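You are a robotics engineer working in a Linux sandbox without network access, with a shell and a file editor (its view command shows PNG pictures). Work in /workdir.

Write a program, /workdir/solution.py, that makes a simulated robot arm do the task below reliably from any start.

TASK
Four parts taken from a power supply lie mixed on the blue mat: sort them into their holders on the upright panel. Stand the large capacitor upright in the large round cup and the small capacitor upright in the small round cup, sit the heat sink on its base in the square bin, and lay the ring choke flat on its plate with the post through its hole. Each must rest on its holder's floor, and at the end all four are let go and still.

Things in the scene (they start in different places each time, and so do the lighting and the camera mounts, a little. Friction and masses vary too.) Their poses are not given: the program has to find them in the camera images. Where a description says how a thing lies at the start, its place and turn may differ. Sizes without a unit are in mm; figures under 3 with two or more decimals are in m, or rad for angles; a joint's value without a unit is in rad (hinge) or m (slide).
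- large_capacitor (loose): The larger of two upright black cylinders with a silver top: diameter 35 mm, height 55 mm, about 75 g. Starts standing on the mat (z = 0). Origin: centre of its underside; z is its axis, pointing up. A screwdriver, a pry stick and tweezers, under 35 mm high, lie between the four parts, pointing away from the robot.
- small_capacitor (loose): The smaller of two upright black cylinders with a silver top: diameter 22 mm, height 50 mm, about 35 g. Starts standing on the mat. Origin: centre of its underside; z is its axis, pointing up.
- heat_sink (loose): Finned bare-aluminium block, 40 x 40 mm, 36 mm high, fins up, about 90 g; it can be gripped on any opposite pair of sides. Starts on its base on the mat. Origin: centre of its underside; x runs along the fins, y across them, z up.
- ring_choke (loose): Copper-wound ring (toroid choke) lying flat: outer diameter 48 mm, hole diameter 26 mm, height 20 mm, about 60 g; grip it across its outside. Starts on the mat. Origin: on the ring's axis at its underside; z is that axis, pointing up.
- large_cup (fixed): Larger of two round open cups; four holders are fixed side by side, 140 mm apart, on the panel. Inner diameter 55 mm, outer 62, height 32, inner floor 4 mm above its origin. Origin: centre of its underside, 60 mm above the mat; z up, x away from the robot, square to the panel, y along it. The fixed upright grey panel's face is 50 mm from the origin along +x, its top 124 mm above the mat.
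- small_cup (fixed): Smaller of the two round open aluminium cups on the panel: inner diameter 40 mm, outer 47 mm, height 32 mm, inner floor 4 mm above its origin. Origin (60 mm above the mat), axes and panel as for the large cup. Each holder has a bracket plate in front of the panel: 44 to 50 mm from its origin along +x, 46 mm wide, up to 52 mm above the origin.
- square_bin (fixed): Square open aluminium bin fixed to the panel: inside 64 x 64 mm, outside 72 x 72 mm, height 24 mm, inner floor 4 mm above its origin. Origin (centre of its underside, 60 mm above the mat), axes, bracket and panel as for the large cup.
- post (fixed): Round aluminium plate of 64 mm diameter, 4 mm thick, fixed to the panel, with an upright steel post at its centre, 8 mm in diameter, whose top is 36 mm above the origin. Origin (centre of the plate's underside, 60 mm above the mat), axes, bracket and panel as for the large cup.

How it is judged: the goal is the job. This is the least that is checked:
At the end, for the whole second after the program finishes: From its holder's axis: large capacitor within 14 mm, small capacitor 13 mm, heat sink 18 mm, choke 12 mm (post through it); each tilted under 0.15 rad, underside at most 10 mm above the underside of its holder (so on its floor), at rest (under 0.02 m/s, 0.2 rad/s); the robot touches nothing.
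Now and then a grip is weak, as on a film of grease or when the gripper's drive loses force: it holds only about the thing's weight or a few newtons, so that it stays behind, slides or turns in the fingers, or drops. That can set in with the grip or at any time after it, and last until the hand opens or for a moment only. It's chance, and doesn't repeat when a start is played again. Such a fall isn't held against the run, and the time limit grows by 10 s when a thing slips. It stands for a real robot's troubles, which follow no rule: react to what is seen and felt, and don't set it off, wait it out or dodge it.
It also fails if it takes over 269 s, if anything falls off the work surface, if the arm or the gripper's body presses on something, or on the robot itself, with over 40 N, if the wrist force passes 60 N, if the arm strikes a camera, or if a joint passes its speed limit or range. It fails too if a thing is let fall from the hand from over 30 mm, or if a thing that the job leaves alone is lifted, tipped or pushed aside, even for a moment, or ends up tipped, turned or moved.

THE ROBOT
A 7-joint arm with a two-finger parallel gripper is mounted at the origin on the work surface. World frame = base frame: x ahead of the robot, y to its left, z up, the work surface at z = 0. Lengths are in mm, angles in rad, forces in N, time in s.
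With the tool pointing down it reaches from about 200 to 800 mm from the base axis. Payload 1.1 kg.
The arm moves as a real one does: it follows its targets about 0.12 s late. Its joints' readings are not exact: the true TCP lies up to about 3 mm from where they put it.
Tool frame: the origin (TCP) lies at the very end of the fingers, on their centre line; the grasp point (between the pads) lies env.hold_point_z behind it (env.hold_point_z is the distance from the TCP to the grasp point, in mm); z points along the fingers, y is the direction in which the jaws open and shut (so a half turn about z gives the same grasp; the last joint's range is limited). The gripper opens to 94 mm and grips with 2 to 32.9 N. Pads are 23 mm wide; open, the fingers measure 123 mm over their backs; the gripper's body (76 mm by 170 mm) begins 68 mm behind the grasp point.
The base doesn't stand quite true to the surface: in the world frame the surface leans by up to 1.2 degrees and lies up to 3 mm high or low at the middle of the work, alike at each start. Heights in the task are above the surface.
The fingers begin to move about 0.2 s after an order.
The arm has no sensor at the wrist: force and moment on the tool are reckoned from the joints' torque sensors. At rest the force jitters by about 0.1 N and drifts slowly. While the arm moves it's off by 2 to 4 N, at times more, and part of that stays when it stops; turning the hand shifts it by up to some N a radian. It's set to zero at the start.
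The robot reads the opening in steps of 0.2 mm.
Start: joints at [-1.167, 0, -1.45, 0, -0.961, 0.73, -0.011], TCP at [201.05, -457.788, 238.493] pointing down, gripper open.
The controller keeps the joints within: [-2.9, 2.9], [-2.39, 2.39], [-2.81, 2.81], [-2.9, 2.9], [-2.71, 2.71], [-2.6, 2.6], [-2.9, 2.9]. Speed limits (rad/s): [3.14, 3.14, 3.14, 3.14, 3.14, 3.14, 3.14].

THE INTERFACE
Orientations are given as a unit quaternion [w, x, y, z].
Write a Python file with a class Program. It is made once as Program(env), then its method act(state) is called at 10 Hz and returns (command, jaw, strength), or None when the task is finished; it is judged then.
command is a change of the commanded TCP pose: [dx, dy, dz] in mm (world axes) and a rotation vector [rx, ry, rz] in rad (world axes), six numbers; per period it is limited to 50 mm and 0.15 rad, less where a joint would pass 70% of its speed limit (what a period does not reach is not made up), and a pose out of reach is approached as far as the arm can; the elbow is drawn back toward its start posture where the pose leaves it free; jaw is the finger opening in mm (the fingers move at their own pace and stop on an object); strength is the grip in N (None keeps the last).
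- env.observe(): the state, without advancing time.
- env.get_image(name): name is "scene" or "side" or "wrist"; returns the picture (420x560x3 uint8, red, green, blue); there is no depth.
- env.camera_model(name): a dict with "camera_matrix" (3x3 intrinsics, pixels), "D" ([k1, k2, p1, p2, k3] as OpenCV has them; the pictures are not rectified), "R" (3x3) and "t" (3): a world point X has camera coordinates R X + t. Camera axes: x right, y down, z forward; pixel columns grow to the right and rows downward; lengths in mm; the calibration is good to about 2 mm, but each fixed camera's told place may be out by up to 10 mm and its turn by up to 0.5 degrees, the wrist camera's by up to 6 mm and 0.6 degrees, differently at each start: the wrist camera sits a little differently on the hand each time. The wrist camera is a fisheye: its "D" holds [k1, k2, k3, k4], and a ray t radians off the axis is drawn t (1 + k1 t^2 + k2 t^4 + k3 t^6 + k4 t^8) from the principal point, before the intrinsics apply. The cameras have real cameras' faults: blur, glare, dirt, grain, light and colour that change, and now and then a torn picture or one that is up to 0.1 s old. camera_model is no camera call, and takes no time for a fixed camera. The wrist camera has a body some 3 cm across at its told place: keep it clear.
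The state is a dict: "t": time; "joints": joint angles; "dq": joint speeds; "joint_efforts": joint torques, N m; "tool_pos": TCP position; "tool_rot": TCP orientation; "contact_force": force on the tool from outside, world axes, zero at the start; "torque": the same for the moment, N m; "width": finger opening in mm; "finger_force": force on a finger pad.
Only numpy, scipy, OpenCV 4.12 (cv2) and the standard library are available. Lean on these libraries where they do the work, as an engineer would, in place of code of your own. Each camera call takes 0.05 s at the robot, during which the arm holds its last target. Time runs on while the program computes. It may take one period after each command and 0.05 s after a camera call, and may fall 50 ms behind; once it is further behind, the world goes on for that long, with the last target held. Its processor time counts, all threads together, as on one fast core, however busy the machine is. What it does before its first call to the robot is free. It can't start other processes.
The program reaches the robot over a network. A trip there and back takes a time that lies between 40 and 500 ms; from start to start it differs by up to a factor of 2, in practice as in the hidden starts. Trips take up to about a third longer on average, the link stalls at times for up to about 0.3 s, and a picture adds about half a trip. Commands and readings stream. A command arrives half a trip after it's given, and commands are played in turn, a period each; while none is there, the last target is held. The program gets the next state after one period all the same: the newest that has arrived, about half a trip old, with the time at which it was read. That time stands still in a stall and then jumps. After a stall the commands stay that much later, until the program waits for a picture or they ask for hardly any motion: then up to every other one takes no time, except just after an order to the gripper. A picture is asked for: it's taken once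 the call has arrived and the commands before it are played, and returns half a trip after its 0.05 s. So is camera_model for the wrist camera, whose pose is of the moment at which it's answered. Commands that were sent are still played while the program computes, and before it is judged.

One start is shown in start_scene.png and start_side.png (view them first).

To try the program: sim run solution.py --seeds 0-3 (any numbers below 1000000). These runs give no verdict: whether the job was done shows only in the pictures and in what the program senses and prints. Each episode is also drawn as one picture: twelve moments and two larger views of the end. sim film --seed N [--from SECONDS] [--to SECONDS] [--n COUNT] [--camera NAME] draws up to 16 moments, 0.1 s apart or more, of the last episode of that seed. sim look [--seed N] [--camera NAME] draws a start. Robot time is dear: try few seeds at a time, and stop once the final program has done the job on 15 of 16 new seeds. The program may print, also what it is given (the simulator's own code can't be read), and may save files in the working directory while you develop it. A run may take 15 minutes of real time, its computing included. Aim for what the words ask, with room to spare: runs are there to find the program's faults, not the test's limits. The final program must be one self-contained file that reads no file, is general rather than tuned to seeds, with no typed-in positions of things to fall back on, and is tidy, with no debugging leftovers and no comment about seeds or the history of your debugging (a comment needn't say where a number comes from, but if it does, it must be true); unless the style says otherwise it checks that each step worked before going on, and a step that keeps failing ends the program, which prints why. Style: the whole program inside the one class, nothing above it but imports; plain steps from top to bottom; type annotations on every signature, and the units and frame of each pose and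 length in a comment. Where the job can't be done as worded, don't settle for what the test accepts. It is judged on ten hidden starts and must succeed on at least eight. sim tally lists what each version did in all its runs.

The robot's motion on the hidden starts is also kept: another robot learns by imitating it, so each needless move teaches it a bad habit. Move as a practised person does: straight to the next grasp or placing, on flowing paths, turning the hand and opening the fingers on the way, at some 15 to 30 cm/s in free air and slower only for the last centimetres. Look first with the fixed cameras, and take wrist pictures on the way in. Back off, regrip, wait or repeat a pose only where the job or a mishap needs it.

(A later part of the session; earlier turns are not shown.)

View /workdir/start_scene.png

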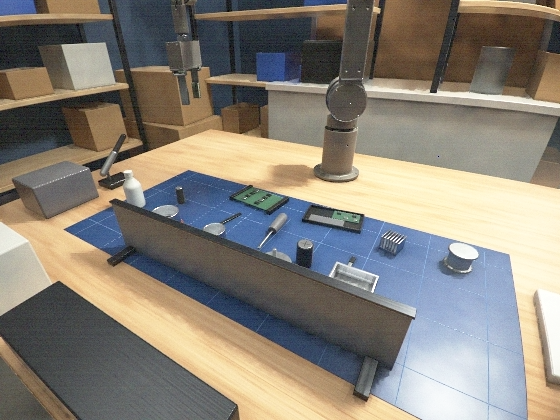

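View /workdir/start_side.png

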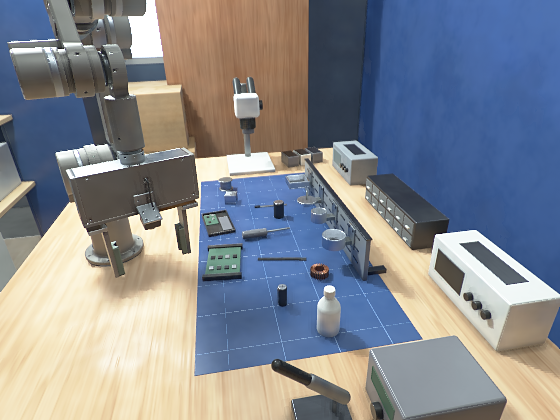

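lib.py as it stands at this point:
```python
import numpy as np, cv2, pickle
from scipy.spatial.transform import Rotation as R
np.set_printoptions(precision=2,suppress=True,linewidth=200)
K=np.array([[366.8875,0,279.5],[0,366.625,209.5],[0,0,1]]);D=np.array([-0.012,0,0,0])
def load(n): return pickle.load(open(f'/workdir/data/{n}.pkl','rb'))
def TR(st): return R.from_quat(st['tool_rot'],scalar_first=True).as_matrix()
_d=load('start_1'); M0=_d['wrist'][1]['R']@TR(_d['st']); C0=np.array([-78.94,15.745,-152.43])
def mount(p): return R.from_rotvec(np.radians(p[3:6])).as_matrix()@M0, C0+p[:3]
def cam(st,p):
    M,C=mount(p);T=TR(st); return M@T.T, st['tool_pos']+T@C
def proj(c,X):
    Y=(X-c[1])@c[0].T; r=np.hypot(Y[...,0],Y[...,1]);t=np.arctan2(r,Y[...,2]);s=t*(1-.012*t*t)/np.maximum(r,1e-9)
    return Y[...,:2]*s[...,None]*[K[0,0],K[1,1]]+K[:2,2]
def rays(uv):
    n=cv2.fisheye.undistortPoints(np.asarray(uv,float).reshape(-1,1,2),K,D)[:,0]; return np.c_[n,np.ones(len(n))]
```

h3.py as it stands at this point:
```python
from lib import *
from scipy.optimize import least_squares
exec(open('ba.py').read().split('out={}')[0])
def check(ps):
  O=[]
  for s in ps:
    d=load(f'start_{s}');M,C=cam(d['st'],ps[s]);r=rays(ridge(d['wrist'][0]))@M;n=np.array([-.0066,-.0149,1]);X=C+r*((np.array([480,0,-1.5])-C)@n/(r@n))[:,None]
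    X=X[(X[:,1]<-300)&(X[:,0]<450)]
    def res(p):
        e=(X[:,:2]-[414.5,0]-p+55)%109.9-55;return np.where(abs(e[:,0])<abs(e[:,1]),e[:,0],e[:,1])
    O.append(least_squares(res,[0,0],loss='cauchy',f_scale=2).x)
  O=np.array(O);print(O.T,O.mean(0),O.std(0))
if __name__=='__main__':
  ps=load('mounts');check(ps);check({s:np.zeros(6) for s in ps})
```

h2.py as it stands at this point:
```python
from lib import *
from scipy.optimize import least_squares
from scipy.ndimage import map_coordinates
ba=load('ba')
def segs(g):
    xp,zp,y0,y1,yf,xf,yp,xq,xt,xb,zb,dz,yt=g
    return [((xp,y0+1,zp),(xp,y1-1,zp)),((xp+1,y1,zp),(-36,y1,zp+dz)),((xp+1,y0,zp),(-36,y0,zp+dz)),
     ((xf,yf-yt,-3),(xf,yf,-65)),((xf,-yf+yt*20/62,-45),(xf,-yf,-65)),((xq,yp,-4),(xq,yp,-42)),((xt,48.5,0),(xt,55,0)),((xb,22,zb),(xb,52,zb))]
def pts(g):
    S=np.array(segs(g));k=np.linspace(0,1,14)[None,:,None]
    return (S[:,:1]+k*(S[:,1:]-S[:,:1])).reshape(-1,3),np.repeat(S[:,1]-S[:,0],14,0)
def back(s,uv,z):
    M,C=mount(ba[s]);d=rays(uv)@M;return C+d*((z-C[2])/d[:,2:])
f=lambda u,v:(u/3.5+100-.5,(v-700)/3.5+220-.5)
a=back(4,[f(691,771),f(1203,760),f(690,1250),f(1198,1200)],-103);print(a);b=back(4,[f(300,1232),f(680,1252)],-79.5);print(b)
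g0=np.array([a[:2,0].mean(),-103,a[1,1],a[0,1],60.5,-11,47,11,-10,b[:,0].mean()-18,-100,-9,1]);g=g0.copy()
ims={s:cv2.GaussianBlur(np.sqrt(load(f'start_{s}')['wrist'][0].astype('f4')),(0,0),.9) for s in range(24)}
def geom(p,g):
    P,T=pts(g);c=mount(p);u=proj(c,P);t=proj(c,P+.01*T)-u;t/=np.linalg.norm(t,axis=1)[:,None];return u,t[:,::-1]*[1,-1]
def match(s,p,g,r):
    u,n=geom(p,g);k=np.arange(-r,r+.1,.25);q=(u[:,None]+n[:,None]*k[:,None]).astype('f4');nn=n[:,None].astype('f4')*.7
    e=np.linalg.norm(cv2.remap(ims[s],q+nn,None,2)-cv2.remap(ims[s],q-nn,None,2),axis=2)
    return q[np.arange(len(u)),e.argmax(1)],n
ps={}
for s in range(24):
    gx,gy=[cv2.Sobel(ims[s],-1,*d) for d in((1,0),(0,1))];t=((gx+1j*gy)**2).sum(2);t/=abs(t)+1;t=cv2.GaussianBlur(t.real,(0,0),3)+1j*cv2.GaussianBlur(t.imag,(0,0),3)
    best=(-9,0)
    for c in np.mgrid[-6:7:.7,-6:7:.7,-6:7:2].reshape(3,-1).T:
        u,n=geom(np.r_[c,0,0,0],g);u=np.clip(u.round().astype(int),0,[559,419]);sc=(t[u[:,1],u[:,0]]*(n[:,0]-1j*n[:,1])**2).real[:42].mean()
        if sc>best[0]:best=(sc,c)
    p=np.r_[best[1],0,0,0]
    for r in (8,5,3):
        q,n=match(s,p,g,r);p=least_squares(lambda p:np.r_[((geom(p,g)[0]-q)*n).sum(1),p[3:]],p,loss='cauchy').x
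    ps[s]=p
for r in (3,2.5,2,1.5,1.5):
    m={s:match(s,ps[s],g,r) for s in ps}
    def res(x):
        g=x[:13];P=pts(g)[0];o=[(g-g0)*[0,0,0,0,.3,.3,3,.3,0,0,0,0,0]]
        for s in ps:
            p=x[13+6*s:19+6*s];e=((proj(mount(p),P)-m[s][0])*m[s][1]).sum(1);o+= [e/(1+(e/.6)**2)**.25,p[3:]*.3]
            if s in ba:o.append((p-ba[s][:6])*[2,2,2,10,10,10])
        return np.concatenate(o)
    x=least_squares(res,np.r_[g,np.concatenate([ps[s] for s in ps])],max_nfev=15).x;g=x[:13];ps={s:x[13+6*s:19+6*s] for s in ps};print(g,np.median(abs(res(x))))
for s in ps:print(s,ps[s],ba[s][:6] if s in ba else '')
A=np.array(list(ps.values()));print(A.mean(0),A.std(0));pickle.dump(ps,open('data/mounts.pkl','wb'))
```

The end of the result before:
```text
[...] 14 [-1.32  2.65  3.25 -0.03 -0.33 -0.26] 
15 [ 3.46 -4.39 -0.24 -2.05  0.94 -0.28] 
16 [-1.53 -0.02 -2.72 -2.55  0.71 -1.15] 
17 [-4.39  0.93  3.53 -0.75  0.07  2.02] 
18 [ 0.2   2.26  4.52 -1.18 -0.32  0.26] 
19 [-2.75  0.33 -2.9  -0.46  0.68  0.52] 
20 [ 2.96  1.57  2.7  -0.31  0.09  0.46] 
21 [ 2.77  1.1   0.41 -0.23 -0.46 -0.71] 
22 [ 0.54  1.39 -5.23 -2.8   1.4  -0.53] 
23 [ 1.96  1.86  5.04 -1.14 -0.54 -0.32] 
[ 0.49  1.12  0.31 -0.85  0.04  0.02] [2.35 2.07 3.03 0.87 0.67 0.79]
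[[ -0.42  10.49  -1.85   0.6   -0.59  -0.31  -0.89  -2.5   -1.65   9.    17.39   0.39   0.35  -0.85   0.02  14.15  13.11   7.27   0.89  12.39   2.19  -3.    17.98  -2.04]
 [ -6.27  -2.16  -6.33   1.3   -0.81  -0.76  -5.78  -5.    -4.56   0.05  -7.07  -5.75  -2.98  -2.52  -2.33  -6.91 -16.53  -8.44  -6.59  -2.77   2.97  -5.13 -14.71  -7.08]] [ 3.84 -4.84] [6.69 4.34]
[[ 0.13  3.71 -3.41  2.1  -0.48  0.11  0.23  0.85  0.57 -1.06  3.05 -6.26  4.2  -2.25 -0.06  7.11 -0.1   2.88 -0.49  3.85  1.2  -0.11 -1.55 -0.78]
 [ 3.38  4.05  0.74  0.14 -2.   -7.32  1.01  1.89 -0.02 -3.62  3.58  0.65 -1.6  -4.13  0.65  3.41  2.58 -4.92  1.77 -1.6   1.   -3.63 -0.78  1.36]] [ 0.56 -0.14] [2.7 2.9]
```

```bash
cd /workdir; cat > h4.py <<'E'
from lib import *
from scipy.optimize import least_squares
from h3 import check
ba=load('ba');N=12
def segs(g):
    xp,zp,y0,y1,yf,xf,yp,xq,xt,xb,zb,dz,yg=g[:13]
    return [((xp,y0+1,zp),(xp,y1-1,zp)),((xp,y1,zp),(-39,y1,zp+dz)),((xp,y0,zp),(-39,y0,zp+dz)),
     ((xf,yf,-3),(xf,yf,-60)),((xf,-yg,-42),(xf,-yg,-62)),((xq,yp,-4),(xq,yp,-42)),((xt,48.5,0),(xt,55,0)),((xb,20,zb),(xb,34,zb))]
def pts(g):
    S=np.array(segs(g));k=np.linspace(.05,1,N)[None,:,None]
    return (S[:,:1]+k*(S[:,1:]-S[:,:1])).reshape(-1,3),np.repeat(S[:,1]-S[:,0],N,0)
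def back(s,uv,z):
    M,C=mount(ba[s]);d=rays(uv)@M;return C+d*((z-C[2])/d[:,2:])
f=lambda u,v:(u/3.5+100-.5,(v-700)/3.5+220-.5)
h=np.r_[back(4,[f(802,880),f(1110,870)],-103),back(4,[f(802,1193),f(1105,1171)],-110)]
xb=back(4,[f(300,1232),f(680,1252)],-100)[:,0].mean()
g0=np.r_[-55,-101,-11.7,14.2,60.5,-11,47,11,-10,xb,-100,-8,61.5,h.ravel()];g=g0.copy()
raw={s:load(f'start_{s}')['wrist'][0] for s in range(24)}
ims={s:cv2.GaussianBlur(np.sqrt(raw[s].astype('f4')),(0,0),.8) for s in raw}
def geom(p,g):
    P,T=pts(g);c=mount(p);u=proj(c,P);t=proj(c,P+.01*T)-u;t/=np.linalg.norm(t,axis=1)[:,None];return u,t[:,::-1]*[1,-1]
def match(s,p,g,r):
    u,n=geom(p,g);k=np.arange(-r,r+.1,.25);q=(u[:,None]+n[:,None]*k[:,None]).astype('f4');nn=n[:,None].astype('f4')*.8
    d=cv2.remap(ims[s],q+nn,None,2)-cv2.remap(ims[s],q-nn,None,2)
    e=np.linalg.norm(d-.75*d.mean(2,keepdims=True),axis=2)
    return q[np.arange(len(u)),e.argmax(1)],n*(u[:,1:]<417-r)
ps={};H={}
G=np.mgrid[-7:7:.35,-7:7:.35,-7:7:.7].reshape(3,-1).T
for s in raw:
    l=np.log(raw[s].mean(2).astype('f4')+5); l=cv2.morphologyEx(cv2.GaussianBlur(l,(0,0),1),cv2.MORPH_OPEN,np.ones((9,9)))
    r=cv2.GaussianBlur(l,(0,0),7)-cv2.GaussianBlur(l,(0,0),3.5);r[415:]=0
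    u=np.clip(proj((M0,C0),h[None]-G[:,None]).round().astype(int),0,[559,419]);k=r[u[...,1],u[...,0]].sum(1).argmax()
    hs=[]
    for a,b in u[k]:
        w=r[b-4:b+5,a-4:a+5];w=np.maximum(w-.8*w.max(),0)+1e-9;m=cv2.moments(w);hs.append((a-4+m['m10']/m['m00'],b-4+m['m01']/m['m00'],b<410))
    H[s]=np.array(hs);p=np.r_[G[k],0,0,0]
    for r in (6,4,3):
        q,n=match(s,p,g,r);p=least_squares(lambda p:np.r_[((geom(p,g)[0]-q)*n).sum(1),p[3:]*2,np.tile(((proj(mount(p),h)-H[s][:,:2])*H[s][:,2:]).ravel(),3)],p,loss='soft_l1').x
    ps[s]=p
check(ps)
for r in (3,2.5,2):
    m={s:match(s,ps[s],g,r) for s in ps}
    def res(x):
        g=x[:25];P=pts(g)[0];o=[(g-g0)[:13]*[0,0,0,0,.3,.3,3,.3,0,0,0,0,.3]]
        for s in ps:
            p=x[25+6*s:31+6*s];c=mount(p);e=np.r_[((proj(c,P)-m[s][0])*m[s][1]).sum(1),np.tile(((proj(c,g[13:].reshape(4,3))-H[s][:,:2])*H[s][:,2:]).ravel(),2)];o+= [e/(1+(e/.6)**2)**.35,p[3:]*.3]
            if s in ba:o.append((p-ba[s][:6])*[2,2,2,10,10,10])
        return np.concatenate(o)
    x=least_squares(res,np.r_[g,np.concatenate([ps[s] for s in ps])],max_nfev=15).x;g=x[:25];ps={s:x[25+6*s:31+6*s] for s in ps};print(g,np.median(abs(res(x))))
for s in ps:print(s,ps[s],ba[s][:6] if s in ba else '')
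A=np.array(list(ps.values()));print(A.mean(0),A.std(0));pickle.dump(ps,open('data/mounts.pkl','wb'));check(ps);print(np.array(segs(g)).round(2).tolist(),g[13:].reshape(4,3).round(2).tolist())
o=[]
for s in (1,10,16,22,8,18):
    b=cv2.resize(np.clip(raw[s][230:,100:540,::-1]*(110/raw[s][230:].mean()),0,255).astype('u1'),None,fx=2,fy=2,interpolation=2)
    for u in np.r_[geom(ps[s],g)[0],H[s][:,:2]]:cv2.circle(b,tuple(((u+.5-[100,230])*2).astype(int).tolist()),1,(0,0,255),-1)
    o.append(b)
cv2.imwrite('v.png',np.vstack([np.hstack(o[i*2:i*2+2]) for i in range(3)]))
E
OMP_NUM_THREADS=2 python3 h4.py
```

View /workdir/v.png

```text
[[-0.48 -0.72 -0.49 -0.58 -3.41 -2.66 -0.9  -1.32 -1.81 -0.13 -1.02 -1.71 -0.93  0.31  0.74 -1.51 -0.89 -1.4  -2.03 -0.82 -0.97 -0.94 -0.59 -0.22]
 [ 0.32  0.09  0.15  0.47 -0.78 -0.6   0.97  0.12 -0.54  0.53  0.06 -0.12 -0.23  0.42  0.72  0.42 -0.75  0.24 -1.52 -0.21 -0.38  0.31 -0.51  0.33]] [-1.02 -0.02] [0.88 0.55]
[ -55.32 -101.63  -11.35   14.33   60.76  -12.73   46.94   10.79  -10.22  -19.16  -94.64   -7.51   60.29  -50.74    9.21 -104.09  -50.82   -5.71 -104.13  -37.34    9.18 -110.38  -37.38   -5.76
 -110.44] 0.1670452680446217
[ -55.2  -101.29  -11.53   14.31   60.74  -12.98   46.95   10.65  -10.32  -18.53  -93.96   -7.4    59.99  -50.55    9.14 -103.69  -50.65   -5.87 -103.74  -37.06    9.11 -110.04  -37.13   -5.92
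 -110.11] 0.19612401892423817
[ -55.46 -101.92  -11.21   14.34   60.44  -13.45   46.98   10.72  -10.32  -19.21  -94.65   -7.48   59.45  -50.87    9.23 -104.31  -50.96   -5.6  -104.34  -37.55    9.21 -110.58  -37.6    -5.65
 -110.64] 0.2075138449853445
0 [-1.48  4.02  1.78 -0.49 -0.56 -0.05] 
1 [-0.64 -1.95  0.81 -0.54 -0.45  0.08] 
2 [-2.89  2.01 -0.6  -0.38  0.03  0.63] 
3 [ 1.82  2.13  2.48 -0.37 -0.41  0.17] [ 1.8   2.1   2.52 -0.24 -0.47  0.3 ]
4 [ 2.39  1.53 -4.26 -0.28 -0.28 -0.03] [ 2.29  1.46 -4.36 -0.22 -0.26  0.04]
5 [ 4.83  3.02 -2.19 -0.07 -0.17  0.56] [ 4.89  3.11 -2.06 -0.03 -0.25  0.65]
6 [ 1.51  3.41  4.11 -0.51 -0.37  0.05] 
7 [ 1.65 -0.64  1.12 -0.58 -0.09 -0.13] 
8 [-0.02 -0.6   1.19 -0.4  -0.09  0.61] 
9 [ 0.55  3.43  2.05 -0.   -0.03  0.28] 
10 [-2.14 -1.38 -2.69 -0.33 -0.54  0.09] 
11 [-3.06  2.15 -1.81 -0.42  0.18  0.36] 
12 [ 3.21  1.87  3.54 -0.36 -0.48  0.38] 
13 [ 0.62  3.62  2.97 -0.09  0.18  0.43] 
14 [-1.23  3.25  1.24 -0.34 -0.28  0.34] 
15 [ 3.07 -2.8   3.12 -0.73 -0.6   0.33] 
16 [-1.27  0.4   2.8  -0.63 -0.1   0.4 ] 
17 [ 4.36  0.49  3.75 -0.16 -0.12  0.61] 
18 [-1.66  2.75  4.06 -0.49 -0.35  0.54] 
19 [-0.97 -0.71  0.48 -0.01 -0.36  0.67] 
20 [ 2.21  2.07  1.91 -0.7  -0.35  0.14] 
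21 [ 2.79  0.88  1.57 -0.19  0.13  0.3 ] 
22 [-1.3   1.7  -1.54 -0.18 -0.04  0.01] 
23 [ 0.77  1.73  4.36 -0.74 -0.01  0.49] 
[ 0.55  1.35  1.26 -0.37 -0.21  0.3 ] [2.2  1.84 2.31 0.22 0.23 0.24]
[[ 0.92 -0.05  1.06  0.71 -0.32  0.53  0.23  0.22  0.1   1.12  0.17 -0.15  0.99  1.64  2.   -0.11  0.95  0.06  0.24  0.92  0.84  0.76  1.04  1.33]
 [-1.92 -2.32 -1.66 -1.03 -0.76 -0.49 -2.   -1.65 -1.94 -1.71 -1.69 -2.15 -1.72 -1.88 -1.83 -1.47 -2.77 -1.35 -2.73 -2.19 -2.05 -1.37 -2.22 -2.26]] [ 0.63 -1.8 ] [0.59 0.54]
[[[-55.46, -10.21, -101.92], [-55.46, 13.34, -101.92]], [[-55.46, 14.34, -101.92], [-39.0, 14.34, -109.4]], [[-55.46, -11.21, -101.92], [-39.0, -11.21, -109.4]], [[-13.45, 60.44, -3.0], [-13.45, 60.44, -60.0]], [[-13.45, -59.45, -42.0], [-13.45, -59.45, -62.0]], [[10.72, 46.98, -4.0], [10.72, 46.98, -42.0]], [[-10.32, 48.5, 0.0], [-10.32, 55.0, 0.0]], [[-19.21, 20.0, -94.65], [-19.21, 34.0, -94.65]]] [[-50.87, 9.23, -104.31], [-50.96, -5.6, -104.34], [-37.55, 9.21, -110.58], [-37.6, -5.65, -110.64]]
```

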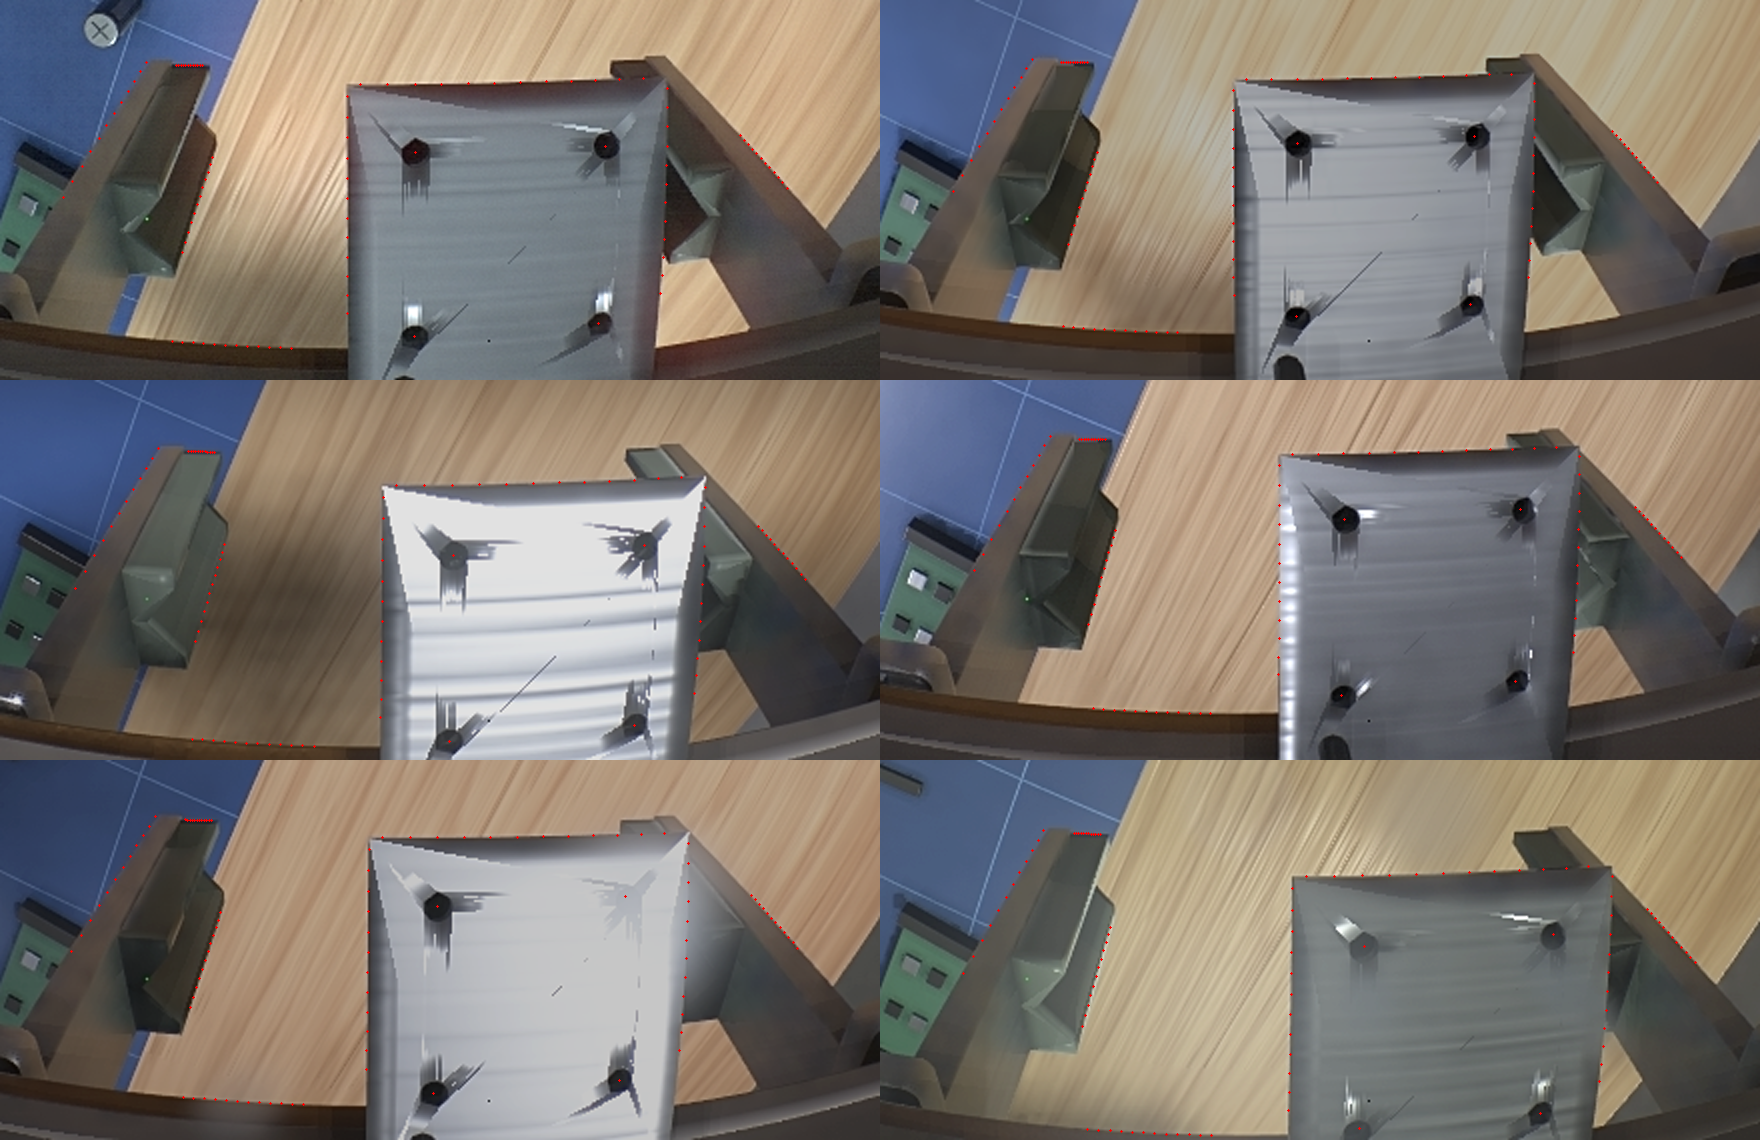

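```bash
cd /workdir; mkdir -p src; cat > src/head.py <<'E'
from itertools import product
from types import SimpleNamespace
from typing import Any, Callable, Generator, Optional, Sequence

import cv2
import numpy as np
from scipy.ndimage import map_coordinates, maximum_filter
from scipy.optimize import linear_sum_assignment, minimize
from scipy.spatial.transform import Rotation


class Program:
    """Sorts four power-supply parts from the mat into their holders on the panel.

    Lengths are in mm, angles in rad, forces in N and times in s. A pose is a 4x4 matrix.
    Poses and points are in the bench frame unless a comment says otherwise: that is the
    base frame, tilted and lowered so that the mat is its plane z = 0.
    """

    # The mat's plane in the base frame, measured with the wrist camera.
    MAT_LEAN = (0.0149, -0.0066, 0.0)  # rotation vector
    MAT_HEIGHT = -4.7  # under the base axis
    WORK_AREA = ((300.0, -480.0), (680.0, 480.0))  # least and greatest x, y searched for parts

    # Panel frame: on the mat below the middle of the row of holders, axes as the holders'.
    SLOTS = (-210.0, -70.0, 70.0, 210.0)  # y of the holders
    HOLDER_Z = 60.0
    FLOOR_Z = 64.0

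    # What the wrist camera sees of the open hand (tool frame), measured in its pictures.
    PLATE_HOLES = ((-50.87, 9.23, -104.31), (-50.96, -5.60, -104.34),
                   (-37.55, 9.21, -110.58), (-37.60, -5.65, -110.64))
    HAND_LINES = (((-55.46, -11.21, -101.92), (-55.46, 14.34, -101.92)),
                  ((-55.46, 14.34, -101.92), (-39.0, 14.34, -109.4)),
                  ((-55.46, -11.21, -101.92), (-39.0, -11.21, -109.4)),
                  ((-13.45, 60.44, -3.0), (-13.45, 60.44, -60.0)),
                  ((-13.45, -59.45, -42.0), (-13.45, -59.45, -62.0)),
                  ((10.72, 46.98, -4.0), (10.72, 46.98, -42.0)),
                  ((-10.32, 48.5, 0.0), (-10.32, 55.0, 0.0)),
                  ((-19.21, 20.0, -94.65), (-19.21, 34.0, -94.65)))

    # Layers of a picture's feature map; layers 0 and 1 hold the direction of its edges.
    DARK, PALE, COPPER, RIBBED = 2, 3, 4, 5
    UP = np.array([0.0, 0.0, 1.0])

E
cat > src/vision.py <<'E'
    # ---- Geometry

    @staticmethod
    def pose(place: Sequence[float], turn: Sequence[float] = (0.0, 0.0, 0.0)) -> np.ndarray:
        """The pose with this origin and rotation vector."""
        pose = np.eye(4)
        pose[:3, :3] = cv2.Rodrigues(np.array(turn, float))[0]
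        pose[:3, 3] = place
        return pose

    @staticmethod
    def apply(pose: np.ndarray, points: Any) -> np.ndarray:
        """Points given in a pose's own frame, in the frame that the pose is given in."""
        return np.asarray(points, float) @ pose[:3, :3].T + pose[:3, 3]

    @staticmethod
    def spokes(count: int) -> np.ndarray:
        """Level unit vectors, evenly spread."""
        angle = np.arange(count) * 2 * np.pi / count
        return np.c_[np.cos(angle), np.sin(angle), np.zeros(count)]

    def nudged(self, pose: np.ndarray, change: Sequence[float]) -> np.ndarray:
        """A pose shifted by change[:3] and turned about its own origin by change[3:]."""
        moved = self.pose((0, 0, 0), change[3:]) @ pose
        moved[:3, 3] = pose[:3, 3] + change[:3]
        return moved

    # ---- Shapes, each in its own frame
    # A row of `edges`: point, direction, the normals of the two faces that meet there, and 1
    # if it shows only as an outline. A patch of `skin`: layer, weight, points, normals.

    @staticmethod
    def edge_rows(points: np.ndarray, along: Any, first: Any, second: Any,
                  outline: bool = False) -> np.ndarray:
        columns = [np.broadcast_to(c, points.shape) for c in (points, along, first, second)]
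        return np.c_[np.hstack(columns), np.full(len(points), outline)]

    def line(self, start: Any, end: Any, count: int, first: Any, second: Any) -> np.ndarray:
        points = np.linspace(start, end, 2 * count + 1)[1::2]
        along = np.subtract(end, start)
        return self.edge_rows(points, along / np.linalg.norm(along), first, second)

    def circle(self, radius: float, z: float, facing: float, outward: float = 1.0) -> np.ndarray:
        """The edge between a wall and a flat face that looks up (1), down (-1) or is hidden (0)."""
        out = self.spokes(28)
        return self.edge_rows(out * radius + z * self.UP, np.cross(self.UP, out),
                              out * outward, facing * self.UP)

    def wall(self, radius: float, low: float, high: float, count: int) -> np.ndarray:
        """The outline of a cylinder's side."""
        out = self.spokes(48)
        return np.vstack([self.edge_rows(out[::2] * radius + z * self.UP, self.UP, out[1::2],
                                         np.roll(out[1::2], 1, axis=0), True)
                          for z in np.linspace(low, high, 2 * count + 1)[1::2]])

    def box(self, low: Any, high: Any, counts: Sequence[int]) -> np.ndarray:
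        """A box's edges, with so many points on those along x, y and z."""
        bounds, rows = np.array([low, high], float), []
        for axis, i, j in product(range(3), (0, 1), (0, 1)):
            first, second = (axis + 1) % 3, (axis + 2) % 3
            ends = bounds.copy()
            ends[:, first], ends[:, second] = bounds[i, first], bounds[j, second]
            rows.append(self.line(*ends, counts[axis], np.eye(3)[first] * (2 * i - 1),
                                  np.eye(3)[second] * (2 * j - 1)))
        return np.vstack(rows)

    def disc(self, radii: Sequence[float], z: float, facing: float = 1.0) -> tuple:
        points = np.vstack([self.spokes(12) * radius for radius in radii]) + z * self.UP
        return points, np.tile(facing * self.UP, (len(points), 1))

    def sleeve(self, radius: float, heights: Sequence[float]) -> tuple:
        points = np.vstack([self.spokes(14) * radius * 0.8 + z * self.UP for z in heights])
        return points, np.tile(self.spokes(14), (len(heights), 1))

    def capacitor_shape(self, radius: float, height: float) -> SimpleNamespace:
        edges = [self.circle(radius - 1.2, height, 1, 0), self.circle(radius, height, 1)[::2],
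                 self.circle(radius, 0, -1), self.wall(radius, 0, height, 10)]
        skin = [(self.DARK, 0.6, *self.sleeve(radius, np.linspace(0.1, 0.85, 5) * height)),
                (self.PALE, 0.3, *self.disc((0.4 * radius, 0.7 * radius), height))]
        return SimpleNamespace(edges=np.vstack(edges), skin=skin)

    def heat_sink_shape(self) -> SimpleNamespace:
        fins = np.linspace(-18.75, 18.75, 6)
        edges = [self.box((-20, -20, 0), (20, 20, 36), (6, 6, 5))]
        edges += [self.line((-20, y, 36), (20, y, 36), 4, self.UP, self.UP)
                  for y in np.r_[fins[1:] - 1.25, fins[:-1] + 1.25]]
        tops = np.array(list(product(np.linspace(-18.5, 18.5, 7), fins, [36.0])))
        up = np.tile(self.UP, (len(tops), 1))
        return SimpleNamespace(edges=np.vstack(edges),
                               skin=[(self.PALE, 0.4, tops, up), (self.RIBBED, 0.5, tops, up)])

    def choke_shape(self) -> SimpleNamespace:
        edges = [self.circle(24, 19.5, 1), self.circle(13, 19.5, 1), self.circle(24, 1, -1),
                 self.wall(24, 0, 20, 3)]
        skin = [(self.COPPER, 0.8, *self.disc((14.5, 17, 20, 22.5), 20)),
                (self.COPPER, 0.2, *self.sleeve(27, (5, 13)))]
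        return SimpleNamespace(edges=np.vstack(edges), skin=skin)

    def cup_shape(self, inner: float, outer: float) -> SimpleNamespace:
        edges = [self.circle(outer, 32, 1), self.circle(inner, 32, 1),
                 self.circle(outer, 0, -1)[::2], self.wall(outer, 0, 32, 3)]
        return SimpleNamespace(edges=np.vstack(edges),
                               skin=[(self.PALE, 0.2, *self.disc((inner / 2, inner + 1.7), 32))])

    def bin_shape(self) -> SimpleNamespace:
        edges = [self.box((-36, -36, 0), (36, 36, 24), (8, 8, 2))]
        corners = self.spokes(8)[1::2] * 32 * np.sqrt(2) + 24 * self.UP
        edges += [self.line(corners[i - 1], corners[i], 8, self.UP, self.UP) for i in range(4)]
        top = np.array(list(product((-34, -12, 12, 34), (-34, -12, 12, 34), [24.0])))
        return SimpleNamespace(edges=np.vstack(edges),
                               skin=[(self.PALE, 0.2, top, np.tile(self.UP, (len(top), 1)))])

    def post_shape(self) -> SimpleNamespace:
        edges = [self.circle(32, 4, 1), self.wall(4, 4, 36, 4)]
        return SimpleNamespace(edges=np.vstack(edges),
                               skin=[(self.PALE, 0.2, *self.disc((16, 29), 4))])

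    def panel_shape(self) -> SimpleNamespace:
        board = self.box((50, -298, 0), (60, 298, 120), (0, 24, 12))
        rail = self.box((47, -300, 120), (63, 300, 124), (3, 30, 0))
        return SimpleNamespace(edges=np.vstack([board[board[:, 2] < 119], rail[rail[:, 2] > 123]]),
                               skin=[])

    def bottle_shape(self) -> SimpleNamespace:
        edges = [self.circle(25, 0, -1), self.wall(25, 0, 70, 10), self.wall(11, 95, 112, 3),
                 self.circle(11, 112, 1)[::3]]
        return SimpleNamespace(edges=np.vstack(edges),
                               skin=[(self.PALE, 0.5, *self.sleeve(25, (10, 30, 50, 70))),
                                     (self.PALE, 0.2, *self.sleeve(11, (90, 105)))])

    # ---- Pictures

    def make_view(self, image: np.ndarray, lens: SimpleNamespace, camera: np.ndarray
                  ) -> SimpleNamespace:
        """Rectify a picture taken from the pose `camera` and work out its feature map."""
        image = cv2.remap(image, *lens.maps, cv2.INTER_LINEAR, borderMode=cv2.BORDER_REPLICATE)
        level = np.float32(image[::8, ::8].mean())
        smooth = cv2.GaussianBlur(image.astype(np.float32) / level + 0.1, (0, 0), 0.7)

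        # Edges: the colour structure tensor, scaled by the contrast and grain round about.
        root, total = cv2.sqrt(smooth), np.ones((1, 3))
        du, dv = cv2.Sobel(root, -1, 1, 0), cv2.Sobel(root, -1, 0, 1)
        cos, sin = cv2.transform(du * du - dv * dv, total), cv2.transform(du * dv, 2 * total)
        power = cv2.magnitude(cos, sin)
        grain = 4 * float(np.median(power[::4, ::4][lens.valid[::4, ::4]])) + 0.02
        scale = 0.7 * power + 0.7 * cv2.blur(power, (9, 9)) + grain

        # Colours: as ratios to the mat round about, which leaves out the lighting.
        small = cv2.medianBlur(np.ascontiguousarray(image[::4, ::4]), lens.window)
        mat = cv2.resize(cv2.log(small.astype(np.float32) / level + 0.1), image.shape[1::-1])
        red, green, blue = cv2.split(cv2.log(smooth))
        ripple = cv2.blur(abs(red - cv2.blur(red, (5, 5))), (5, 5))
        cues = [(mat[..., 2] - np.maximum(blue, red)) / 0.8,
                (np.minimum(red, blue) - mat[..., 0]) / 0.6,
                (red - green) / 0.3, ripple / 0.12]
        features = np.stack([cos / scale, sin / scale] + [np.clip(c, 0, 1) for c in cues])
        return SimpleNamespace(image=image, features=features * lens.valid,
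                               valid=lens.valid.copy(), eye=camera[:3, 3], focal=lens.matrix[0, 0],
                               matrix=lens.matrix @ np.linalg.inv(camera)[:3])

    @staticmethod
    def make_lens(model: dict, fisheye: bool) -> SimpleNamespace:
        """The maps that turn a camera's pictures into those of a pinhole camera."""
        told, bend = np.array(model["camera_matrix"]), np.array(model["D"], float)
        border = np.array([100, 60] if fisheye else [20, 0])  # pixels
        matrix = told.copy()
        matrix[:2, 2] += border
        size = tuple((2 * border + (560, 420)).tolist())
        maps = (cv2.fisheye if fisheye else cv2).initUndistortRectifyMap(
            told, bend, np.eye(3), matrix, size, cv2.CV_32FC1)
        valid = (abs(maps[0] - 279.5) < 278) & (abs(maps[1] - 209.5) < 208)
        return SimpleNamespace(matrix=matrix, maps=maps, valid=valid, window=45 if fisheye else 17)

    @staticmethod
    def project(view: SimpleNamespace, points: np.ndarray) -> np.ndarray:
        """The pixels (column, row) at which points appear."""
        rays = points @ view.matrix[:, :3].T + view.matrix[:, 3]
        return rays[..., :2] / np.maximum(rays[..., 2:], 1.0)

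    def blank(self, view: SimpleNamespace, points: np.ndarray) -> None:
        """Leave out of a view what the convex body with these corners hides."""
        hull = cv2.convexHull(np.rint(self.project(view, points)).astype(np.int32))
        shown = cv2.fillConvexPoly(np.ones(view.valid.shape, np.uint8), hull, 0)
        shown = cv2.erode(shown, np.ones((3, 3))) > 0
        view.valid &= shown
        view.features *= shown

    # ---- Matching shapes to pictures

    def template(self, view: SimpleNamespace, shape: SimpleNamespace, pose: np.ndarray) -> tuple:
        """The pixels, layers and weights whose sum scores a shape at a pose; 1 is a fine match."""
        eye = (view.eye - pose[:3, 3]) @ pose[:3, :3]
        own = SimpleNamespace(matrix=view.matrix @ pose)
        edges = shape.edges
        sight = eye - edges[:, :3]
        first, second = (sight * edges[:, 6:9]).sum(1) > 0, (sight * edges[:, 9:12]).sum(1) > 0
        edges = edges[np.where(edges[:, 12], first ^ second, first | second)]
        rim = self.project(own, edges[:, :3])
        along = self.project(own, edges[:, :3] + 0.1 * edges[:, 3:6]) - rim
        angle = 2 * np.arctan2(along[:, 1], along[:, 0])
        taps = [(rim, 0, -np.cos(angle) / len(rim)), (rim, 1, -np.sin(angle) / len(rim))]
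        if shape.skin:
            middle = (rim.max(0) + rim.min(0)) / 2
            reach = ((rim - middle) @ self.compass.T).max(0)
            around = middle + self.compass * (1.1 * reach[:, None] + 3)
        for layer, weight, points, normals in shape.skin:
            seen = points[((eye - points) * normals).sum(1) > 0]
            if len(seen):
                taps += [(self.project(own, seen), layer, np.full(len(seen), weight / len(seen))),
                         (around, layer, np.full(len(around), -weight / len(around)))]
        pixels, layers, weights = zip(*taps)
        return (np.concatenate(pixels), np.repeat(layers, [len(p) for p in pixels]),
                np.concatenate(weights))

    def score(self, view: SimpleNamespace, shape: SimpleNamespace, pose: np.ndarray) -> float:
        pixels, layers, weights = self.template(view, shape, pose)
        return float(map_coordinates(view.features, [layers, *pixels.T[::-1]], order=1) @ weights)

    def scan(self, view: SimpleNamespace, shape: SimpleNamespace, stances: Sequence[np.ndarray],
             places: np.ndarray) -> np.ndarray:
        """Scores [stance, place] of a shape at each of the poses `stances`, shifted by each place.

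        Neighbouring places share one template, slid across the picture.
        """
        height, width = view.valid.shape
        scores = np.zeros((len(stances), len(places)), np.float32)
        middle = self.apply(stances[0], shape.edges[:, :3].mean(0))
        pixels = np.rint(self.project(view, places + middle)).astype(int)
        shown = np.flatnonzero(((pixels >= 0) & (pixels < (width, height))).all(1))
        shown = shown[view.valid[pixels[shown, 1], pixels[shown, 0]]]
        tiles = np.floor((places[shown, :2] - places[0, :2]) / (0.15 * view.eye[2])) @ (1, 1000)
        for tile in np.unique(tiles):
            members = shown[tiles == tile]
            centre = places[members].mean(0)
            starts = pixels[members] @ (1, width)
            anchor = self.project(view, centre + middle)
            for row, stance in zip(scores, stances):
                taps, layers, weights = self.template(view, shape, self.pose(centre) @ stance)
                steps = np.rint(taps - anchor).astype(int) @ (1, width) + layers * height * width
                row[members] = view.features.take(starts[:, None] + steps, mode="clip") @ weights
        return scores

    @staticmethod
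    def grid(low: Sequence[float], high: Sequence[float], step: float) -> np.ndarray:
        """Points [x index, y index] on the mat, between two corners."""
        x, y = np.mgrid[low[0]:high[0]:step, low[1]:high[1]:step]
        return np.dstack([x, y, np.zeros_like(x)])

    def polish(self, merit: Callable[[np.ndarray], float], pose: np.ndarray,
               steps: Sequence[float]) -> tuple[np.ndarray, float]:
        """The nearby pose of greatest merit; of shift and turn, those with a step are free."""
        basis = np.diag(steps)[np.flatnonzero(steps)]
        count = len(basis)
        best = minimize(lambda x: -merit(self.nudged(pose, x @ basis)), np.zeros(count),
                        method="Nelder-Mead",
                        options={"initial_simplex": np.eye(count + 1, count, -1), "xatol": 0.05,
                                 "fatol": 0.002, "maxfev": 12 * count ** 2})
        return self.nudged(pose, best.x @ basis), -best.fun

    def locate(self, view: SimpleNamespace, shape: SimpleNamespace, stances: Sequence[np.ndarray],
               near: np.ndarray, reach: float) -> tuple[np.ndarray, float]:
        """The best pose of a shape within `reach` of a point along x and y, and its score."""
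        step = 1.8 * np.linalg.norm(view.eye - near) / view.focal
        places = self.grid(near - reach, near + reach, step).reshape(-1, 3)
        scores = self.scan(view, shape, stances, places)
        steps = (step / 2, step / 2, 0, 0, 0, 0.05 if len(stances) > 1 else 0)
        fits = [self.polish(lambda pose: self.score(view, shape, pose),
                            self.pose(places[scores[i].argmax()]) @ stances[i], steps)
                for i in np.argsort(-scores.max(1))[:3]]
        return max(fits, key=lambda fit: fit[1])

    def calibrate_wrist(self, image: np.ndarray, told: np.ndarray) -> tuple[np.ndarray, float]:
        """The wrist camera's true pose (tool frame) from how it sees the hand, and a score."""
        view = self.make_view(image, self.lenses["wrist"], told)
        holes = np.array(self.PLATE_HOLES)
        grey = cv2.log(cv2.cvtColor(view.image, cv2.COLOR_RGB2GRAY).astype(np.float32) + 5)
        grey = cv2.morphologyEx(cv2.blur(grey, (3, 3)), cv2.MORPH_OPEN, np.ones((9, 9)))
        spots = (cv2.GaussianBlur(grey, (0, 0), 8) - cv2.GaussianBlur(grey, (0, 0), 4)) * view.valid
        shifts = np.mgrid[-7:7:0.3, -7:7:0.3, -7:7:0.7].reshape(3, -1).T
        pixels = self.project(view, holes + shifts[:, None])
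        likely = shifts[np.argsort(-map_coordinates(spots, pixels.T[::-1], order=0).sum(0))[:150]]

        pivot = holes.mean(0)
        edges = [self.line(*(np.array(ends) - pivot), 12, -self.UP, -self.UP)
                 for ends in self.HAND_LINES]
        hand = SimpleNamespace(edges=np.vstack(edges), skin=[])

        def merit(pose: np.ndarray) -> float:
            at = self.project(view, self.apply(pose, holes - pivot))
            return self.score(view, hand, pose) + map_coordinates(spots, at.T[::-1], order=1).mean()

        sharp, pose = view.features, None
        for blur in (3.0, 1.5, 0.7):  # pixels
            view.features = np.stack([cv2.GaussianBlur(f, (0, 0), blur) for f in sharp[:2]])
            if pose is None:
                pose = max((self.pose(pivot + shift) for shift in likely), key=merit)
            pose, score = self.polish(merit, pose, (0.3, 0.3, 0.6, 0.006, 0.006, 0.006))
        return self.pose(pivot) @ np.linalg.inv(pose) @ told, score

    def find_panel(self, view: SimpleNamespace) -> tuple[np.ndarray, np.ndarray, float]:
        """The panel's pose in a fixed view, the scores [holder, slot], and the panel's own score."""
        field = [cv2.GaussianBlur(f, (0, 0), 1.5) for f in view.features[:2]]
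        field = field[0] + 1j * field[1]

        def support(guesses: np.ndarray, lines: list) -> np.ndarray:
            """For each guess (x, y, yaw), how well lines of the panel frame lie on edges."""
            total = np.zeros(len(guesses))
            for start, end in lines:
                points = np.linspace(start, end, 14)
                level = ((points[:, 0] + 1j * points[:, 1]) * np.exp(1j * guesses[:, 2:])
                         + guesses[:, :1] + 1j * guesses[:, 1:2])
                at = self.project(view, np.dstack(
                    [level.real, level.imag, np.broadcast_to(points[:, 2], level.shape)]))
                along = (at[:, -1] - at[:, 0]) @ (1, 1j)
                at = np.clip(np.rint(at).astype(int), 0, np.array(field.shape[::-1]) - 1)
                total -= (field[at[..., 1], at[..., 0]].mean(1) * along.conj() / along).real
            return total

        # The long edges give the panel's line; its ends then give its place along that line.
        face = 50 if view.eye[0] < self.WORK_AREA[1][0] else 60
        long = [((x, -220, z), (x, 220, z)) for x, z in ((47, 124), (63, 122), (face, 0))]
        ends = [((face, y, 5), (face, y, 115)) for y in (-298, 298)]
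        lines = np.mgrid[480:760:3.0, 0:1, -0.4:0.4:0.012].reshape(3, 94, -1).T
        scores = support(lines.reshape(-1, 3), long).reshape(lines.shape[:2])
        peaks = scores == maximum_filter(scores, 5)
        fits = []
        for x, _, yaw in lines[peaks][np.argsort(-scores[peaks])[:3]]:
            slid = (x, 0, yaw) + np.outer(np.arange(-220, 220, 2.0), (-np.sin(yaw), np.cos(yaw), 0))
            x, y, _ = slid[support(slid, ends + long).argmax()]
            fits.append(self.polish(lambda pose: self.score(view, self.panel.shape, pose),
                                    self.pose((x, y, 0), (0, 0, yaw)), (2, 3, 0, 0, 0, 0.006)))
        pose, score = max(fits, key=lambda fit: fit[1])
        play = self.grid((-6, -6), (7, 7), 1.5).reshape(-1, 3)
        table = [[self.scan(view, part.holder, [pose @ self.pose((0, y, self.HOLDER_Z))], play).max()
                  for y in self.SLOTS] for part in self.parts]
        return pose, np.array(table), score
E
cat > src/stub.py <<'E'
    def __init__(self):
        self.compass=self.spokes(20)[:,:2]
        self.bench=self.pose((0,0,self.MAT_HEIGHT),self.MAT_LEAN)
        S=SimpleNamespace
        self.parts=[S(name='L',shape=self.capacitor_shape(17.5,55),holder=self.cup_shape(27.5,31)),S(name='S',shape=self.capacitor_shape(11,50),holder=self.cup_shape(20,23.5)),S(name='H',shape=self.heat_sink_shape(),holder=self.bin_shape()),S(name='C',shape=self.choke_shape(),holder=self.post_shape())]
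        self.panel=S(shape=self.panel_shape())
E
cat src/head.py src/stub.py src/vision.py > vis.py
cat > t1.py <<'E'
import os;os.environ['OMP_NUM_THREADS']=os.environ['OPENBLAS_NUM_THREADS']='1'
from lib import *
import time
from vis import Program
from scipy.optimize import linear_sum_assignment as lsa
cv2.setNumThreads(1)
P=Program();inv=np.linalg.inv
def campose(m):
    T=np.eye(4);T[:3,:3]=m['R'];T[:3,3]=m['t'];return inv(T)
def toolpose(st):
    T=np.eye(4);T[:3,:3]=TR(st);T[:3,3]=st['tool_pos'];return T
d=load('start_0');P.lenses={n:P.make_lens(d[n][1],n=='wrist') for n in('scene','side','wrist')}
def draw(im,view,shape,pose,col,z=2,off=(0,0)):
    px,l,w=P.template(view,shape,pose)
    for u in px[l==0]: cv2.circle(im,tuple(((u+.5-off)*z).astype(int).tolist()),1,col,-1)
if __name__=='__main__':
  from h3 import check
  ref=load('mounts');ps={};out={}
  for s in range(24):
    d=load(f'start_{s}');t=time.time()
    m,sc=P.calibrate_wrist(d['wrist'][0],inv(toolpose(d['st']))@campose(d['wrist'][1]))
    ps[s]=np.r_[m[:3,3]-C0,np.degrees(R.from_matrix(m[:3,:3].T@M0.T).as_rotvec())]
    print(s,ps[s]-ref[s],round(sc,2),round(time.time()-t,2),end=' | ');out[s]={'mount':m}
    for n in('scene','side'):
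        t=time.time();v=P.make_view(d[n][0],P.lenses[n],inv(P.bench)@campose(d[n][1]));pose,tab,sc=P.find_panel(v);a=lsa(-tab)
        print(pose[:2,3].round(),round(pose[1,0],3),round(sc,2),a[1],tab[a],round(time.time()-t,2),end=' | ');out[s][n]=pose
    print()
  check(ps);pickle.dump(out,open('data/t1.pkl','wb'))
E
python3 t1.py
```

```text
0 [-0.06  0.02 -0.02  0.02 -0.01 -0.01] 1.34 0.3 | [618. -14.] -0.093 0.68 [1 0 3 2] [0.79 0.63 0.46 0.64] 0.12 | [624. -16.] -0.1 0.6 [1 0 3 2] [0.83 0.81 0.52 0.77] 0.12 | 
1 [-0.19  0.04  0.04  0.11 -0.06 -0.05] 1.4 0.25 | [570. 103.] 0.101 0.59 [0 2 1 3] [0.47 0.44 0.31 0.26] 0.13 | [560.  90.] 0.086 0.55 [0 2 1 3] [0.61 0.39 0.56 0.34] 0.1 | 
2 [ 0.02 -0.06  0.01 -0.02  0.04  0.03] 1.28 0.23 | [ 572. -118.] -0.07 0.6 [1 2 3 0] [0.47 0.63 0.45 0.1 ] 0.12 | [653.  97.] -0.09 0.31 [3 2 1 0] [0.17 0.01 0.07 0.11] 0.15 | 
3 [-0.05 -0.   -0.08 -0.02 -0.02 -0.07] 1.46 0.24 | [637.   3.] 0.017 0.79 [1 2 3 0] [0.64 0.75 0.54 0.26] 0.11 | [633. -25.] 0.02 0.5 [1 2 3 0] [0.69 0.44 0.46 0.28] 0.12 | 
4 [-0.02  0.16 -0.09 -0.03 -0.15 -0.1 ] 1.56 0.25 | [639.  57.] -0.075 0.68 [0 2 3 1] [0.61 0.74 0.58 0.53] 0.11 | [640.  47.] -0.085 0.58 [0 2 3 1] [0.74 0.38 0.25 0.53] 0.12 | 
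5 [-0.02  0.05  0.    0.01 -0.06 -0.07] 1.68 0.24 | [647.  28.] -0.038 0.52 [3 1 0 2] [0.7  0.81 0.42 0.62] 0.1 | [647.  18.] -0.039 0.44 [0 2 3 1] [0.32 0.13 0.16 0.23] 0.12 | 
6 [-0.06  0.06 -0.05  0.01 -0.01  0.05] 1.37 0.24 | [632.  79.] -0.013 0.68 [2 1 3 0] [0.66 0.76 0.51 0.42] 0.12 | [637.  84.] -0.027 0.61 [2 1 3 0] [0.48 0.48 0.38 0.87] 0.11 | 
7 [ 0.04  0.06 -0.08 -0.07 -0.04 -0.02] 1.38 0.21 | [639.  17.] -0.058 0.78 [2 1 0 3] [0.7  0.75 0.52 0.7 ] 0.1 | [635.   1.] -0.038 0.42 [2 1 0 3] [0.38 0.49 0.34 0.18] 0.11 | 
8 [ 0.04 -0.02 -0.02 -0.04  0.02  0.04] 1.31 0.23 | [543.  41.] 0.048 0.75 [2 1 3 0] [0.44 0.46 0.28 0.05] 0.12 | [535.   6.] 0.059 0.51 [2 1 3 0] [0.44 0.33 0.47 0.23] 0.1 | 
9 [ 0.07 -0.01 -0.01 -0.02 -0.01 -0.01] 1.18 0.24 | [646. -60.] 0.06 0.69 [0 1 3 2] [0.55 0.66 0.58 0.41] 0.11 | [643. -63.] 0.057 0.51 [0 1 3 2] [0.7  0.6  0.56 0.67] 0.12 | 
10 [-0.04  0.02 -0.01  0.01 -0.02 -0.02] 1.68 0.26 | [590.  17.] -0.065 0.74 [1 2 0 3] [0.57 0.63 0.56 0.52] 0.11 | [593.  28.] -0.072 0.58 [1 2 0 3] [0.75 0.41 0.69 0.47] 0.12 | 
11 [ 0.08 -0.07  0.02 -0.06  0.05  0.06] 1.75 0.22 | [565. -15.] -0.089 0.67 [2 0 1 3] [0.4  0.63 0.47 0.58] 0.1 | [573.  -6.] -0.093 0.64 [2 0 1 3] [0.45 0.64 0.61 0.32] 0.11 | 
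12 [-0.03 -0.02  0.21 -0.02 -0.08 -0.09] 1.31 0.26 | [657.   5.] -0.067 0.79 [2 0 3 1] [0.68 0.8  0.49 0.81] 0.12 | [645.   7.] -0.057 0.59 [2 0 3 1] [0.69 0.86 0.62 0.9 ] 0.12 | 
13 [-0.07  0.04  0.01  0.01 -0.08 -0.12] 1.61 0.24 | [581. -72.] -0.047 0.74 [0 1 2 3] [0.52 0.78 0.4  0.27] 0.07 | [685.  36.] -0.045 0.35 [2 0 3 1] [0.06 0.07 0.1  0.06] 0.09 | 
14 [ 0.14 -0.11  0.11 -0.02  0.08  0.12] 1.31 0.23 | [635. -37.] 0.078 0.6 [1 2 0 3] [0.43 0.59 0.4  0.27] 0.1 | [737. 154.] -0.003 0.27 [1 3 0 2] [0.14 0.29 0.09 0.07] 0.11 | 
15 [-0.04  0.07  0.01  0.02 -0.08 -0.08] 1.24 0.23 | [619.  63.] -0.092 0.59 [1 0 2 3] [0.61 0.65 0.5  0.58] 0.11 | [617.  61.] -0.093 0.58 [1 0 2 3] [0.71 0.81 0.52 0.23] 0.11 | 
16 [-0.07  0.04  0.01  0.07 -0.07 -0.03] 1.07 0.25 | [619. -64.] -0.029 0.48 [3 2 0 1] [0.14 0.24 0.47 0.17] 0.11 | [ 608. -123.] -0.027 0.5 [0 2 1 3] [ 0.31  0.4   0.29 -0.04] 0.1 | 
17 [ 0.02  0.04 -0.05 -0.05 -0.08 -0.07] 1.62 0.25 | [626. -26.] -0.017 0.83 [3 2 0 1] [0.65 0.78 0.53 0.48] 0.11 | [614. -47.] -0.017 0.39 [2 3 0 1] [0.32 0.38 0.29 0.28] 0.11 | 
18 [-0.1   0.05 -0.03  0.02 -0.06 -0.06] 1.07 0.21 | [565.  69.] -0.076 0.58 [3 0 2 1] [0.24 0.59 0.4  0.15] 0.12 | [560.  83.] -0.087 0.57 [0 3 2 1] [0.77 0.33 0.47 0.61] 0.12 | 
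19 [ 0.   -0.05  0.1   0.06  0.03  0.05] 1.07 0.26 | [567.  52.] -0.082 0.72 [0 2 3 1] [0.59 0.6  0.41 0.2 ] 0.1 | [570.  17.] -0.08 0.45 [3 1 0 2] [ 0.32  0.28  0.2  -0.01] 0.13 | 
20 [ 0.03 -0.02 -0.06 -0.07  0.01 -0.01] 1.85 0.24 | [598.  67.] -0.0 0.71 [3 1 2 0] [0.61 0.54 0.54 0.49] 0.1 | [596.  34.] 0.015 0.49 [1 3 0 2] [0.28 0.31 0.24 0.25] 0.12 | 
21 [-0.04  0.13 -0.11 -0.02 -0.09 -0.07] 1.46 0.22 | [584.  94.] -0.08 0.58 [2 3 1 0] [0.53 0.61 0.45 0.21] 0.11 | [599. 102.] -0.076 0.27 [2 1 3 0] [0.17 0.21 0.14 0.09] 0.1 | 
22 [ 0.    0.05 -0.1  -0.02 -0.04 -0.02] 1.36 0.25 | [603.  73.] 0.025 0.71 [1 0 2 3] [0.58 0.76 0.47 0.37] 0.1 | [615.  54.] 0.01 0.35 [0 1 3 2] [0.22 0.31 0.18 0.18] 0.11 | 
23 [-0.04  0.1  -0.13 -0.04 -0.05 -0.04] 1.39 0.23 | [621.  62.] -0.081 0.65 [2 3 0 1] [0.69 0.79 0.57 0.56] 0.1 | [610.  30.] -0.065 0.41 [2 3 0 1] [0.56 0.4  0.45 0.37] 0.1 | 
[[ 0.82 -0.71  1.31  0.65 -1.19  0.13  0.21  0.18  0.33  1.07  0.03  0.26  0.39  1.04  2.43 -0.7   0.31 -0.39 -0.16  0.92  1.09  0.31  0.88  1.18]
 [-1.91 -2.09 -1.62 -1.37 -1.58 -0.77 -1.82 -2.21 -2.   -1.85 -1.74 -2.23 -2.4  -2.44 -1.35 -1.77 -2.61 -2.05 -2.97 -1.63 -2.46 -1.85 -2.46 -2.71]] [ 0.43 -2.  ] [0.76 0.49]
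```

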